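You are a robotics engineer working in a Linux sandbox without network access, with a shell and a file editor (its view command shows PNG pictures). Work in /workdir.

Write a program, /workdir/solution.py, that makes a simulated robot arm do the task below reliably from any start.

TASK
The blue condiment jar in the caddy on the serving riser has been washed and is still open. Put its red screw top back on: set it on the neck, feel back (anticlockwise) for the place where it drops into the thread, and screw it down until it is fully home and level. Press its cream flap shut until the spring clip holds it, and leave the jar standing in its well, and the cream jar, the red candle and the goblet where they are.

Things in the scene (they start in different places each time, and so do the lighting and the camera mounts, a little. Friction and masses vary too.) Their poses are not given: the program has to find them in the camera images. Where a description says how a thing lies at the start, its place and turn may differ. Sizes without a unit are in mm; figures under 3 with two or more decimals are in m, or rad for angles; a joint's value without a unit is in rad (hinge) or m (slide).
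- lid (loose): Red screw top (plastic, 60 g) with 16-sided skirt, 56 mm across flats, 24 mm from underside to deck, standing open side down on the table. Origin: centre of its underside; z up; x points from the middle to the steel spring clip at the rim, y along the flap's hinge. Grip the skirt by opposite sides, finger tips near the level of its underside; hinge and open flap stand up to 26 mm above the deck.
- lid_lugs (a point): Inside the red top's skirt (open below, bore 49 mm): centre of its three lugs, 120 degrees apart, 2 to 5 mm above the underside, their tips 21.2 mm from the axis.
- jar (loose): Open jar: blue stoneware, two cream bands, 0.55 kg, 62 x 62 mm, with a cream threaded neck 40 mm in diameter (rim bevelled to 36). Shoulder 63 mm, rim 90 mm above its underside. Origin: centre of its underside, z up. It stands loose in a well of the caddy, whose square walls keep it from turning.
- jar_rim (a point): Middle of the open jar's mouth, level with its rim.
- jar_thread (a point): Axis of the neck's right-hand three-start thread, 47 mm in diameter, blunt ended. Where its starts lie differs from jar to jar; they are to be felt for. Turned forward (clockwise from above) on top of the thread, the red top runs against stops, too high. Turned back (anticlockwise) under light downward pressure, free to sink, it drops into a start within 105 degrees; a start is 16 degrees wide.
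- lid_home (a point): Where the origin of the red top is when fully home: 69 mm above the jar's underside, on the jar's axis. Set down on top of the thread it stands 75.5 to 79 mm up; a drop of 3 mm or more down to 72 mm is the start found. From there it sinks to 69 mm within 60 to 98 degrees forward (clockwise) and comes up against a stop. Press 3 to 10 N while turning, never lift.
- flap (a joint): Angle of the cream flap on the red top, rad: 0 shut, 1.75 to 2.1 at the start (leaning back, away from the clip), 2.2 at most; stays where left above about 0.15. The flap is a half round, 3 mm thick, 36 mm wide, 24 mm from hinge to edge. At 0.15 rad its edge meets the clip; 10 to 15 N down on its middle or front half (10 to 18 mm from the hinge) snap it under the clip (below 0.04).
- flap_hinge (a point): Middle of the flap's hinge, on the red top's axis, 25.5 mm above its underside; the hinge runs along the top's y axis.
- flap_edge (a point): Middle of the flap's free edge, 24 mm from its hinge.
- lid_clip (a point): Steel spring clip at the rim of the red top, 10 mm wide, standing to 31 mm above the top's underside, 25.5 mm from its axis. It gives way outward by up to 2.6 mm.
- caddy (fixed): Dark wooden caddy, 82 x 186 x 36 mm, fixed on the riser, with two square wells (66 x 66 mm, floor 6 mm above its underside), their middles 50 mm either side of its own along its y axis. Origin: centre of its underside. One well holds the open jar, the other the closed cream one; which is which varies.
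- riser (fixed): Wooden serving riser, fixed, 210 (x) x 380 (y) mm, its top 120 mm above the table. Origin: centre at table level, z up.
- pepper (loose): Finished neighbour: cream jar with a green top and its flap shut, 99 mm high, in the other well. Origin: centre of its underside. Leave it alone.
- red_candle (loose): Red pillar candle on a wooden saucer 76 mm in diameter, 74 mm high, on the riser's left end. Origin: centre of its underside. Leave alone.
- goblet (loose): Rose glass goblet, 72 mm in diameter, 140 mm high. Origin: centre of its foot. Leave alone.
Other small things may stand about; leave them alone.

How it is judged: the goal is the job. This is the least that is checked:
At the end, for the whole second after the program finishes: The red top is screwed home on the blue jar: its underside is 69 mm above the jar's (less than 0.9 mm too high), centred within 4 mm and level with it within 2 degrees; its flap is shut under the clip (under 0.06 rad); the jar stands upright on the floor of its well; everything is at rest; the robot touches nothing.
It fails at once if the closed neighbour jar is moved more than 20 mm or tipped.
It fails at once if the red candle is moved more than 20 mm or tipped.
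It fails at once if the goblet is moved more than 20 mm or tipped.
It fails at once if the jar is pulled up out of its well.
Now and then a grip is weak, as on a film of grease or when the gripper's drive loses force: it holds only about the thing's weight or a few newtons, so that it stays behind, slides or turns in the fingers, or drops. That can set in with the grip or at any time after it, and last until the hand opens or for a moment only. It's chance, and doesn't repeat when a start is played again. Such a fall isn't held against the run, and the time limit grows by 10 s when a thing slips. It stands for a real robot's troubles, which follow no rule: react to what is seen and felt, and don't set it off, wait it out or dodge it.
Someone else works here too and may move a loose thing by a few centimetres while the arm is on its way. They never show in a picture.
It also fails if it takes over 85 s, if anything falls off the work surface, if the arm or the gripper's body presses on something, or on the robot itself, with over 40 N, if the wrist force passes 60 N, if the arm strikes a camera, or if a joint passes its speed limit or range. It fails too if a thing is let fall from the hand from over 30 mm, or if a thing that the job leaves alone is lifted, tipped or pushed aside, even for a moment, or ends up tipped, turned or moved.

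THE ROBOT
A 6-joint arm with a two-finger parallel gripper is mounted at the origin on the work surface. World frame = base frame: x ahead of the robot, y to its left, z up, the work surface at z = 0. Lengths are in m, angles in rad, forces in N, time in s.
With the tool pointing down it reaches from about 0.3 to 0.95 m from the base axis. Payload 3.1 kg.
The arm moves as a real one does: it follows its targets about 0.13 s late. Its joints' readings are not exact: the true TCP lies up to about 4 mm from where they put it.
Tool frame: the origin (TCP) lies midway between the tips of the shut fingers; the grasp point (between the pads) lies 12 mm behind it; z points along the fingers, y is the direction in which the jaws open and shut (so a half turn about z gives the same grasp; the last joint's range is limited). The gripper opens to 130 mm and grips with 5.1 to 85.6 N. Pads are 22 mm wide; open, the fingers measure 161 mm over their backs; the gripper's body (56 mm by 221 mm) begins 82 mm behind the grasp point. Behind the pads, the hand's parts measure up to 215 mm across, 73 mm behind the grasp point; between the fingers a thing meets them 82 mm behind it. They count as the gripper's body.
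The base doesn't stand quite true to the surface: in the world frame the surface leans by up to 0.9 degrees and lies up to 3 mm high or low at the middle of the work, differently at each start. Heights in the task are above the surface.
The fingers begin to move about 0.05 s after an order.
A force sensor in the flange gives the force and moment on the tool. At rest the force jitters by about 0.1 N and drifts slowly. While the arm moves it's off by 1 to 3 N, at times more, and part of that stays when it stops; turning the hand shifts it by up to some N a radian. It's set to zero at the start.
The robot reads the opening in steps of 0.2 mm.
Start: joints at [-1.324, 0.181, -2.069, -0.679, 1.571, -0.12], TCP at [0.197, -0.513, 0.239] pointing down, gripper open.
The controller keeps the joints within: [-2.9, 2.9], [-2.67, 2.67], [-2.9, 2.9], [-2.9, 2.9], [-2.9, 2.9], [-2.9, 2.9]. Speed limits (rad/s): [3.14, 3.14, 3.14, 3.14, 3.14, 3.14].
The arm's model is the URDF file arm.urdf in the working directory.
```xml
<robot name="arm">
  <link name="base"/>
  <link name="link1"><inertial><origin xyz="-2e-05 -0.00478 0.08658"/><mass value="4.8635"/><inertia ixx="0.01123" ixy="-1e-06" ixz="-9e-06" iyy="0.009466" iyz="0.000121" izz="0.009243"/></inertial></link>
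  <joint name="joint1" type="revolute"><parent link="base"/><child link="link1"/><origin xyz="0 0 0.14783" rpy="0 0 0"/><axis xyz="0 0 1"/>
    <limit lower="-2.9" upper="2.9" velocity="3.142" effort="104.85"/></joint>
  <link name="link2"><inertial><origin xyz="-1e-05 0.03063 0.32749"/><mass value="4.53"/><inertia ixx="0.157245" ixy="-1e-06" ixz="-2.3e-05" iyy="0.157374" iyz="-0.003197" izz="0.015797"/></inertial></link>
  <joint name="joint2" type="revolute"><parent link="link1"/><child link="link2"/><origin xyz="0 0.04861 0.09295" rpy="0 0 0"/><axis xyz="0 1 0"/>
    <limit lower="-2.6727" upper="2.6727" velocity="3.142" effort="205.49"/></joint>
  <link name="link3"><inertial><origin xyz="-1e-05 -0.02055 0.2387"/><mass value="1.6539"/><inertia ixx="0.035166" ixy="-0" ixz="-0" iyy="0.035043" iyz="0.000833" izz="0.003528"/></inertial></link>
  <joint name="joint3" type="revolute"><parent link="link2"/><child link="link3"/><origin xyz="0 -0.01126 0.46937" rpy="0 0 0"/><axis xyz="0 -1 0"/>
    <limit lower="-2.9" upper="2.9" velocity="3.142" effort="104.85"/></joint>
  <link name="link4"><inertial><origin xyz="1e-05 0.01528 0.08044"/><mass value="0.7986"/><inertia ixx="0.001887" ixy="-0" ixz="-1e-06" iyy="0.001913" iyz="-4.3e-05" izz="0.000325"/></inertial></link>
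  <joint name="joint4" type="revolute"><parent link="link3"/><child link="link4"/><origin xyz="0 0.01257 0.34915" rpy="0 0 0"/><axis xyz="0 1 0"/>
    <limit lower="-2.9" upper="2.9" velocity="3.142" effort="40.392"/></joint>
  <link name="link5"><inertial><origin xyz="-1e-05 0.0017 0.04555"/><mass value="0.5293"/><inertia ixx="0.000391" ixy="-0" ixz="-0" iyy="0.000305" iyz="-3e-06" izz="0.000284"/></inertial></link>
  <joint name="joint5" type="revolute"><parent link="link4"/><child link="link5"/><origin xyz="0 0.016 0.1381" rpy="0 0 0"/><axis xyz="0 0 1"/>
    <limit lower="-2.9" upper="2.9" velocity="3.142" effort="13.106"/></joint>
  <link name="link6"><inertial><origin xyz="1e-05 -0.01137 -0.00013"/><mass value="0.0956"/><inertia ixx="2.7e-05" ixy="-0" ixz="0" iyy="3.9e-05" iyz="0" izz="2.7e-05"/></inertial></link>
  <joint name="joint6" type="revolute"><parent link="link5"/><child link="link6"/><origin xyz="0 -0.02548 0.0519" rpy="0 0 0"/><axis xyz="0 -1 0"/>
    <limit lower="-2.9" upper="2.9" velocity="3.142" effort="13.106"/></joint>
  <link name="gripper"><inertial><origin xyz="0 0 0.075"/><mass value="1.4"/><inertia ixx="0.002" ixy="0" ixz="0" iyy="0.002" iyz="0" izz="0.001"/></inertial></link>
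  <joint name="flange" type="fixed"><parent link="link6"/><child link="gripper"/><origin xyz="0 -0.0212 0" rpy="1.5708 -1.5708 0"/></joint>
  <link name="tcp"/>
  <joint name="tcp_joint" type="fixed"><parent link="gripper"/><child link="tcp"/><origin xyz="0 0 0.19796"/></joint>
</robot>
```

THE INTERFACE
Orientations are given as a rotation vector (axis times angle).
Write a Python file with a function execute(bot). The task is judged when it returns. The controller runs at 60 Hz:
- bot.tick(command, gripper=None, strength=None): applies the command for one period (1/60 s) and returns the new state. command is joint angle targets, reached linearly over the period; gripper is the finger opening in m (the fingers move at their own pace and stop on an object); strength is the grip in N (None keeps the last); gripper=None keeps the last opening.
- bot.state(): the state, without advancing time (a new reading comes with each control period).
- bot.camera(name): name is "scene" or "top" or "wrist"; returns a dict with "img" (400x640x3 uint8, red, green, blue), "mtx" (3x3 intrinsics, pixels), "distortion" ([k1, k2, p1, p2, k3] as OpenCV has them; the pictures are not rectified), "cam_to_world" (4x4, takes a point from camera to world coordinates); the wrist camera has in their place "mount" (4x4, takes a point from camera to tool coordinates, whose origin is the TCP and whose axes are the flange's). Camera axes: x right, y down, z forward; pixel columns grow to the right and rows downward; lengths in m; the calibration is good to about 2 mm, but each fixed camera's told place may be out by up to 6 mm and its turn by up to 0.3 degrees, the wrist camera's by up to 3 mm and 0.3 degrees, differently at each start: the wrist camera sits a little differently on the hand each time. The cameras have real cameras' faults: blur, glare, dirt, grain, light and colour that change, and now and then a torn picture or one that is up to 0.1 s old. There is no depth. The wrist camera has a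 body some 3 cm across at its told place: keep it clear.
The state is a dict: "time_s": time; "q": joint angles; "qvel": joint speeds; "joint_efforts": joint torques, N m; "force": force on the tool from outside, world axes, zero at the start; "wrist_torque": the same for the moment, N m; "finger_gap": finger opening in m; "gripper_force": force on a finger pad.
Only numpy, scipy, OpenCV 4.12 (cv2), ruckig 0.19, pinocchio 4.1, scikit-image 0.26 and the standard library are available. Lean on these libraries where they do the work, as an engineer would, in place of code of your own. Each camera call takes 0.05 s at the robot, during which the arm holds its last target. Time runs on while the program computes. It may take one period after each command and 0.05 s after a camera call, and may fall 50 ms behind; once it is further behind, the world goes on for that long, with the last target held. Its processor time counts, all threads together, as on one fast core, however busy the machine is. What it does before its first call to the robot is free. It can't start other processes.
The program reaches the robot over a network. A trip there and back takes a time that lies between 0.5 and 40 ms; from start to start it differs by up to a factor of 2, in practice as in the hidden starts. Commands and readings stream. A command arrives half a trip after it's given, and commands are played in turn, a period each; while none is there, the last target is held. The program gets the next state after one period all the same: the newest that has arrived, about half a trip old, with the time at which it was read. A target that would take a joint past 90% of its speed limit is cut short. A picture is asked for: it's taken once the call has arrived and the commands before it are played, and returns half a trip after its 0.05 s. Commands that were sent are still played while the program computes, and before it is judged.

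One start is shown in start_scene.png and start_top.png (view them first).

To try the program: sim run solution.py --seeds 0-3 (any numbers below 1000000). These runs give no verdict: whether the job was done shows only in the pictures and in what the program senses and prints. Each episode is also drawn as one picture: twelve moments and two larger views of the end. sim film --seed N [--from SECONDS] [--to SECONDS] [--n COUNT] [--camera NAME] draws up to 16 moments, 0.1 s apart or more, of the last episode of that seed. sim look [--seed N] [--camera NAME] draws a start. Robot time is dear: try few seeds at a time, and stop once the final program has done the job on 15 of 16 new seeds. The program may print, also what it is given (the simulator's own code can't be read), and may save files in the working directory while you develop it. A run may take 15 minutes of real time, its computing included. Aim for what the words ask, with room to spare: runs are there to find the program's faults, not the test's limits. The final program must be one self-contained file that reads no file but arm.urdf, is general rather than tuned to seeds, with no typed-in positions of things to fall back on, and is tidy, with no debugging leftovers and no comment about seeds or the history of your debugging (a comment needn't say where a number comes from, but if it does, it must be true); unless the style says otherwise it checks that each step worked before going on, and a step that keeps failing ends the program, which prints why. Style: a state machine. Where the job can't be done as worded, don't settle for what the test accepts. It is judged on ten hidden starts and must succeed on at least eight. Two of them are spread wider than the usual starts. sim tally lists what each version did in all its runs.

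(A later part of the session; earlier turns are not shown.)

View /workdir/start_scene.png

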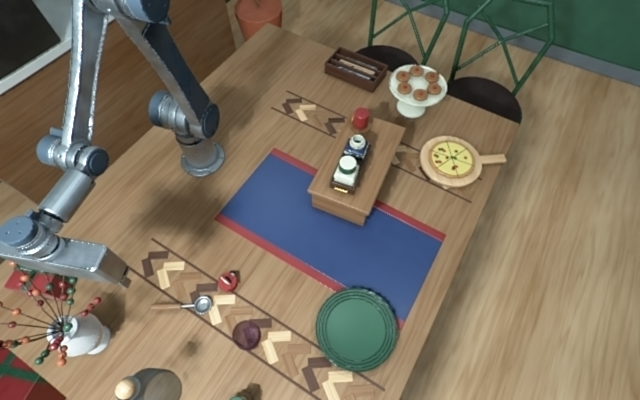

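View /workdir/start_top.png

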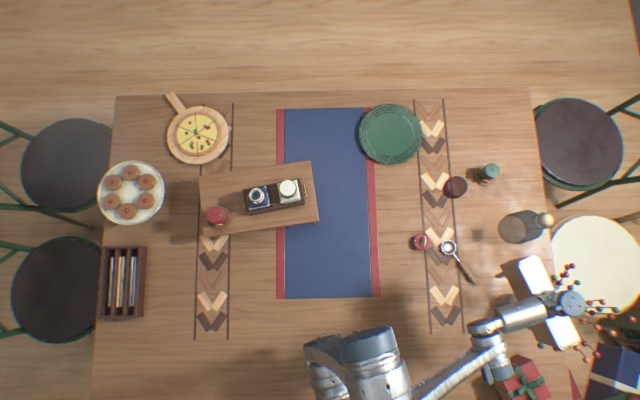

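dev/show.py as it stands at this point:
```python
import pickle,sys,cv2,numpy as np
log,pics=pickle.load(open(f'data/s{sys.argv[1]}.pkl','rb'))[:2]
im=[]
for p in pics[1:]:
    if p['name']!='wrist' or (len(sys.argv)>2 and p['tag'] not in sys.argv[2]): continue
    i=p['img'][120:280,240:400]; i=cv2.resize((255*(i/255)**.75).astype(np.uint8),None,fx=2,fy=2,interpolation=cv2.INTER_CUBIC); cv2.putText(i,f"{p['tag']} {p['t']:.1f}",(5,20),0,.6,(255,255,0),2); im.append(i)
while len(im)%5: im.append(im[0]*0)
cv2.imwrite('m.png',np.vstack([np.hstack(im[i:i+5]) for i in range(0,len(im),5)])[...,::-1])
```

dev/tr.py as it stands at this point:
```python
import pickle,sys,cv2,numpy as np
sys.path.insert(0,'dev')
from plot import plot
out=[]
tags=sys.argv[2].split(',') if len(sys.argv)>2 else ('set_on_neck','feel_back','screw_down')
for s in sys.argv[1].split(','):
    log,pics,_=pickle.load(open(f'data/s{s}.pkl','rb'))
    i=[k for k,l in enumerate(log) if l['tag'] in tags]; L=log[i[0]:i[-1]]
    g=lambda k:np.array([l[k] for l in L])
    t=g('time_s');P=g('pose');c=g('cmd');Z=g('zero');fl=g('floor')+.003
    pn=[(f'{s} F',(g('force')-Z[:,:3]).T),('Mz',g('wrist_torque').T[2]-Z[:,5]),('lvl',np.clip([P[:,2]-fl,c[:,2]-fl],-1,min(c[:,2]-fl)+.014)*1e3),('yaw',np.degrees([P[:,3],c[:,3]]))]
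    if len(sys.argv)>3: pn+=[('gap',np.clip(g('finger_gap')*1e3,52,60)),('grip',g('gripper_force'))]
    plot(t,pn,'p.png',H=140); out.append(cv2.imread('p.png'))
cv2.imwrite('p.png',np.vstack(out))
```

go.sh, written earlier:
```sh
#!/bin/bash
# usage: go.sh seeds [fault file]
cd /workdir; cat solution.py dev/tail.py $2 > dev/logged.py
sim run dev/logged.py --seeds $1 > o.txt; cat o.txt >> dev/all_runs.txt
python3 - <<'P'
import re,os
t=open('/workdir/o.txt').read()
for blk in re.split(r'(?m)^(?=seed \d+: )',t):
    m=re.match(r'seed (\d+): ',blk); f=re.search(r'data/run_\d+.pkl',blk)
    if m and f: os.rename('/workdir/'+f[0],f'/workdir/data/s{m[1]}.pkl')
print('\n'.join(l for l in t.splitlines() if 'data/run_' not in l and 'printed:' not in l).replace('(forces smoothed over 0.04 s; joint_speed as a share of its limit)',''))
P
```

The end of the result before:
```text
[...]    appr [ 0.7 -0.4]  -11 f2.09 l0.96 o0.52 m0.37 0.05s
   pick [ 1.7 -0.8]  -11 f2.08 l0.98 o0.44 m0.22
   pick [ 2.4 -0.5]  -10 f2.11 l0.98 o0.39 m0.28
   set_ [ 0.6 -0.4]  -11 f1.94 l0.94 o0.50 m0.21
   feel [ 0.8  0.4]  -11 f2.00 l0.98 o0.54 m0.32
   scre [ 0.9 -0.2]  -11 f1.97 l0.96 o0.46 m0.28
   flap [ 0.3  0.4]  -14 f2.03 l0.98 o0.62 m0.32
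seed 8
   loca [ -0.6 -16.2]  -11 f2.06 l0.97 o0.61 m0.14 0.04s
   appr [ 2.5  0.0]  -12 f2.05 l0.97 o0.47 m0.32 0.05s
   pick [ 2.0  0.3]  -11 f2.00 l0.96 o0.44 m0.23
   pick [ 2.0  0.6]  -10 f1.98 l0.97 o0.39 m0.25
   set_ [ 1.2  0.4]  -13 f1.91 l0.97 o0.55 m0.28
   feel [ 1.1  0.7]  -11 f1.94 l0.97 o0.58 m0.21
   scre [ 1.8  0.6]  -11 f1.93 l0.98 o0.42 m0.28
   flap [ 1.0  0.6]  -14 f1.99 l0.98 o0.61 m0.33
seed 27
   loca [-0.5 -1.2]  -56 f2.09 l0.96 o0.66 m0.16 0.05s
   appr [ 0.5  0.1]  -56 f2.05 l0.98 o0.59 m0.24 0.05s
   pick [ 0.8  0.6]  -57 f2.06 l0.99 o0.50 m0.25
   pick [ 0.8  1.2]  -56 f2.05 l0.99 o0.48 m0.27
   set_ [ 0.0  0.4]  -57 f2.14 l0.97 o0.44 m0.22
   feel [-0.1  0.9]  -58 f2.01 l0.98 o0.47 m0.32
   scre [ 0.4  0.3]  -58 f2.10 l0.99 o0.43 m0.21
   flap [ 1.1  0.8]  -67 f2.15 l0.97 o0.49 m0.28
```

```bash
cd /workdir; dev/go.sh 11,21,20,4,5,6,7,9 | grep -v -E "drawn|survey|locate_lid  "
```

```text
seed 11: ran (64.83 s, 0.28 s of it while the program computed)
  peaks : {'wrist_N': 13.8, 'joint_speed': 0.73}
       10.3 locate_jar  jar [0.5018 0.0871] floor 0.1214 mount [ 1.7 -2.3  0. ] 
       15.7 approach    lid [ 0.5694 -0.1508] flap 2.12 yaw -149 off 0 clear 25 16 
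       20.4 pick_up     base 2.3 gap 0.056280000000000004 grips (-0.2 1.6 168)
       23.1 carry        
       27.4 set_on_neck lvl 70.48 (0.6 0.9 170)
       27.9 feel_back   lvl 70.47 eased [-0.1  0.3] None None None
    27.9 s, FEEL_BACK: the top has shifted in the fingers; resuming at REGRIP
       38.0 regrip      lvl 73.88 None None None
    38.0 s, REGRIP: the top does not sit squarely in the fingers; resuming at REGRIP
       48.4 regrip      lvl 71.64 (1.7 1.0 169)
       48.6 feel_back   lvl 71.63 eased [-0.3  0. ] (1.6 0.9 169)
       53.8 screw_down  lvl 68.81 F 3.4..9.8 turn -101 Mz 0.57 eased [-0.6 -0. ] (1.5 1.0 169)
       62.5 shut_flap   lvl 26.99 Fmax 12.9 
    Done: the top is screwed home and its flap is shut.
seed 21: ran (44.08 s, 0.26 s of it while the program computed)
  peaks : {'wrist_N': 14.74, 'joint_speed': 0.72}
        9.4 locate_jar  jar [0.5508 0.1806] floor 0.1246 mount [-2.  -1.3  0. ] 
       14.6 approach    lid [ 0.4723 -0.2698] flap 2.12 yaw -68 off 0 clear 131 31 
       18.8 pick_up     base 5.5 gap 0.05586 grips (1.6 0.7 56)
       21.6 carry        
       24.9 set_on_neck lvl 76.97 (1.6 0.5 57)
       29.7 feel_back   lvl 72.43 F 2.3..9.3 turn 62 Mz 0.13 eased [-0.3  1. ] (1.3 0.8 58)
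       33.8 screw_down  lvl 69.50 F 3.7..8.8 turn -89 Mz 0.73 eased [-0.5  0.4] (2.0 0.3 56)
       41.8 shut_flap   lvl 26.96 Fmax 12.9 
    Done: the top is screwed home and its flap is shut.
seed 20: ran (41.43 s, 0.23 s of it while the program computed)
  peaks : {'wrist_N': 13.79, 'joint_speed': 0.73}; upsets: ['lid was moved 26 mm at 12.1 s']
        9.6 locate_jar  jar [0.5059 0.0049] floor 0.1254 mount [-0.5 -1.   0. ] 
       14.6 approach    lid [ 0.5233 -0.2777] flap 1.98 yaw -105 off 0 clear 48 33 
       19.0 pick_up     base 3.8 gap 0.05586 grips (2.5 0.3 123)
       21.3 carry        
       24.4 set_on_neck lvl 78.14 (2.5 -0.0 126)
       26.7 feel_back   lvl 71.82 F 1.9..5.3 turn 10 Mz 0.08 eased [-0.5  0. ] (2.8 -0.1 124)
       30.9 screw_down  lvl 69.17 F 3.8..7.1 turn -87 Mz 0.62 eased [-0.6  0. ] (3.0 0.4 123)
       39.1 shut_flap   lvl 27.04 Fmax 12.8 
    Done: the top is screwed home and its flap is shut.
seed 4: ran (41.33 s, 0.28 s of it while the program computed)
  peaks : {'wrist_N': 15.69, 'joint_speed': 0.72}
        8.7 locate_jar  jar [ 0.5378 -0.001 ] floor 0.1273 mount [-1.5 -0.7  0. ] 
       13.9 approach    lid [ 0.4128 -0.1119] flap 1.93 yaw -109 off -0 clear 29 28 
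       18.4 pick_up     base 3.0 gap 0.05586 grips (3.7 0.5 -170)
       20.7 carry        
       23.9 set_on_neck lvl 77.77 (2.4 -0.2 -170)
       27.1 feel_back   lvl 72.27 F -0.0..8.1 turn 37 Mz 0.19 eased [0.1 0.4] (3.1 0.1 -169)
       31.5 screw_down  lvl 69.40 F 3.6..9.8 turn -91 Mz 0.60 eased [-1.1  0.4] (3.6 0.3 -169)
       39.0 shut_flap   lvl 27.05 Fmax 13.4 
    Done: the top is screwed home and its flap is shut.
seed 5: ran (65.33 s, 0.18 s of it while the program computed)
  peaks : {'wrist_N': 15.52, 'joint_speed': 0.72}
        9.5 locate_jar  jar [0.4762 0.2626] floor 0.1273 mount [-3.2 -1.9  0. ] 
       15.0 approach    lid [ 0.4264 -0.2348] flap 2.10 yaw -87 off 0 clear 120 118 
       20.5 pick_up     base -5.6 gap 0.05586 grips (2.4 0.1 -147)
       23.4 carry        
       29.5 set_on_neck lvl 76.50 (4.2 1.2 -148) (4.2 1.2 -148) (3.9 1.3 -148)
    29.5 s, SET_ON_NECK: the top has shifted in the fingers; resuming at REGRIP
       38.7 regrip      lvl 76.03 (2.6 0.7 -147)
       43.4 feel_back   lvl 71.32 F 2.4..9.6 turn 57 Mz 0.15 eased [-0.2 -0.1] (1.0 0.2 -146)
       48.0 screw_down  lvl 68.61 F 3.3..7.3 turn -90 Mz 0.54 eased [-0.8 -0.1] (1.6 0.1 -145)
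       55.5 shut_flap   lvl 29.54 Fmax 12.8 
    55.5 s, SHUT_FLAP: the flap lies 2.5 mm too high; resuming at SHUT_FLAP
       63.0 shut_flap   lvl 26.89 Fmax 13.7 
    Done: the top is screwed home and its flap is shut.
seed 6: ran (53.84 s, 0.38 s of it while the program computed)
  peaks : {'wrist_N': 14.49, 'joint_speed': 0.72}
        9.4 locate_jar  jar [0.5324 0.1752] floor 0.1272 mount [-0.7 -1.4  0. ] 
       14.7 approach    lid [ 0.4597 -0.1717] flap 3.08 yaw -122 off 0 clear 100 28 
    14.7 s, APPROACH: the top has been moved; resuming at LOCATE_LID
       20.1 approach    lid [ 0.5408 -0.1355] flap 2.13 yaw -36 off -0 clear 26 25 
       25.1 pick_up     base -0.1 gap 0.05586 grips (0.1 0.0 -79)
       27.4 carry        
       30.5 set_on_neck lvl 78.25 (0.3 -0.4 -79)
       38.0 feel_back   lvl 71.88 F 1.7..9.9 turn 90 Mz 0.26 eased [0.  0.4] (-0.0 0.1 -78)
       43.4 screw_down  lvl 69.12 F 2.0..9.6 turn -89 Mz 0.60 eased [-1.4 -0.2] (0.4 -0.3 -79)
       51.6 shut_flap   lvl 27.03 Fmax 12.7 
    Done: the top is screwed home and its flap is shut.
seed 7: ran (41.55 s, 0.22 s of it while the program computed)
  peaks : {'wrist_N': 13.94, 'joint_speed': 0.72}
        8.8 locate_jar  jar [ 0.5943 -0.0245] floor 0.1264 mount [-0.6 -0.1  0. ] 
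       14.0 approach    lid [ 0.5759 -0.3639] flap 2.05 yaw -65 off 0 clear 74 82 
       19.4 pick_up     base -3.4 gap 0.05586 grips (2.7 0.2 101)
       21.8 carry        
       25.9 set_on_neck lvl 72.03 (2.6 0.1 103)
       26.1 feel_back   lvl 72.02 eased [-0.2  0. ] (2.9 0.3 103)
       30.7 screw_down  lvl 69.37 F 2.5..7.8 turn -88 Mz 0.59 eased [-0.4  0.1] (3.0 0.4 102)
       39.3 shut_flap   lvl 26.96 Fmax 12.8 
    Done: the top is screwed home and its flap is shut.
seed 9: ran (55.03 s, 0.28 s of it while the program computed)
  peaks : {'wrist_N': 13.86, 'joint_speed': 0.72}; upsets: ['lid was moved 22 mm at 13.9 s']
        9.6 locate_jar  jar [0.6347 0.1335] floor 0.1219 mount [-1.7 -2.1  0. ] 
       14.8 approach    lid [ 0.5555 -0.3039] flap 1.95 yaw -74 off 0 clear 60 65 
    14.8 s, APPROACH: the top has been moved; resuming at LOCATE_LID
       20.4 approach    lid [ 0.5368 -0.3144] flap 1.94 yaw -74 off -0 clear 55 36 
       24.8 pick_up     base 4.5 gap 0.05586 grips (1.3 -0.2 -124)
       27.5 carry        
       31.1 set_on_neck lvl 78.76 (1.4 0.6 -124)
       40.1 feel_back   lvl 72.42 F 1.8..9.7 turn 101 Mz 0.21 eased [0.3 0. ] (1.1 0.5 -124)
       44.4 screw_down  lvl 69.53 F 3.2..6.4 turn -92 Mz 0.79 eased [-0.8 -1. ] (1.4 0.8 -124)
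       52.7 shut_flap   lvl 27.15 Fmax 12.8 
    Done: the top is screwed home and its flap is shut.
8 run
```

```bash
cd /workdir; python3 dev/inhand.py 11,5,6,4,7,20; cp m.png m2.png; python3 dev/show.py 11;  python3 dev/tr.py 5,9 shut_flap
```

View /workdir/m2.png

View /workdir/m.png

View /workdir/p.png

```text
seed 11
   loca [-0.2  0.1]  169 f2.12 l0.96 o0.63 m0.16 0.05s
   appr [-0.5  2.2]  169 f2.10 l0.98 o0.58 m0.25 0.05s
   pick [-0.7  2.9]  169 f2.10 l0.96 o0.51 m0.06
   pick [-0.2  1.7]  169 f2.08 l0.94 o0.48 m0.04
   set_ [ 0.7  0.8]  171 f1.99 l0.93 o0.57 m0.04
   feel None 0.49 0.48
   feel None 0.50 0.47
   flap [ 0.3  0.0]   73 f2.08 l0.97 o0.56 m0.28
seed 5
   loca [ 0.1  0.2] -146 f2.11 l0.94 o0.67 m0.06 0.05s
   appr [ 1.4  1.2] -146 f2.06 l0.96 o0.61 m0.03 0.05s
   pick [ 2.1  1.1] -147 f2.04 l0.93 o0.57 m0.13
   pick [ 2.3  0.1] -147 f2.04 l0.89 o0.47 m0.10
   set_ [ 4.2  1.1] -148 f1.84 l0.87 o0.50 m0.10
   set_ [ 4.1  1.1] -148 f1.85 l0.87 o0.50 m0.10
   set_ [ 4.0  1.2] -148 f1.85 l0.87 o0.49 m0.09
   flap [ 0.5  0.1] -162 f2.00 l0.96 o0.60 m0.15
seed 6
   loca [ 0.3  0.3]  -79 f2.12 l0.93 o0.63 m0.09 0.05s
   appr [-0.7 -0.2]  -78 f2.09 l0.96 o0.52 m0.17 0.05s
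   pick [-0.3 -0.3]  -78 f2.07 l0.98 o0.48 m0.26
   pick [ 0.2  0.0]  -78 f2.09 l0.99 o0.48 m0.24
   set_ [ 0.3 -0.2]  -79 f2.08 l0.99 o0.49 m0.25
   feel [-0.1  0.1]  -78 f2.02 l0.97 o0.55 m0.15
   scre [ 0.4 -0.3]  -79 f2.10 l0.99 o0.52 m0.34
   flap [-1.1 -0.5]  -72 f2.09 l0.98 o0.58 m0.31
seed 4
   loca [-0.1  0.5] -168 f1.93 l0.96 o0.66 m0.33 0.05s
   appr [ 2.9  1.5] -169 f1.69 l0.98 o0.62 m0.31 0.05s
   pick [ 3.6  1.6] -170 f1.72 l0.98 o0.56 m0.03
   pick [ 3.8  0.5] -169 f1.73 l0.98 o0.54 m0.03
   set_ [ 2.3 -0.1] -170 f1.80 l0.83 o0.52 m0.09
   feel [ 3.0  0.0] -168 f1.77 l0.84 o0.56 m0.17
   scre [ 3.7  0.3] -170 f1.77 l0.97 o0.50 m0.12
   flap [ 0.4 -0.9]  124 f1.73 l0.97 o0.60 m0.19
seed 7
   loca [ 0.1  0.2]  101 f2.06 l0.94 o0.67 m0.13 0.05s
   appr [ 1.7  0.1]  101 f2.04 l0.98 o0.61 m0.20 0.05s
   pick [ 2.4  0.1]  101 f2.01 l0.98 o0.58 m0.21
   pick [ 2.6  0.2]  101 f2.01 l0.98 o0.57 m0.23
   set_ [ 2.7  0.2]  103 f2.03 l0.94 o0.53 m0.32
   feel [ 3.0  0.2]  103 f2.02 l0.93 o0.51 m0.33
   scre [ 2.9  0.4]  102 f1.98 l0.98 o0.53 m0.25
   flap [-0.6 -0.3]   -2 f1.98 l0.98 o0.57 m0.16
seed 20
   loca [ 0.3  0.6]  123 f1.97 l0.96 o0.67 m0.22 0.05s
   appr [ 2.0  1.0]  122 f1.92 l0.98 o0.63 m0.18 0.06s
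   pick [ 2.5  1.1]  123 f1.90 l0.97 o0.61 m0.17
   pick [ 2.5  0.4]  123 f1.90 l0.97 o0.60 m0.20
   set_ [ 2.4  0.3]  126 f1.94 l0.75 o0.54 m0.11
   feel [ 2.9  0.1]  125 f1.92 l0.82 o0.52 m0.06
   scre [ 3.1  0.5]  123 f1.87 l0.95 o0.54 m0.23
   flap [ 0.2 -0.6]   35 f1.88 l0.97 o0.59 m0.18
```

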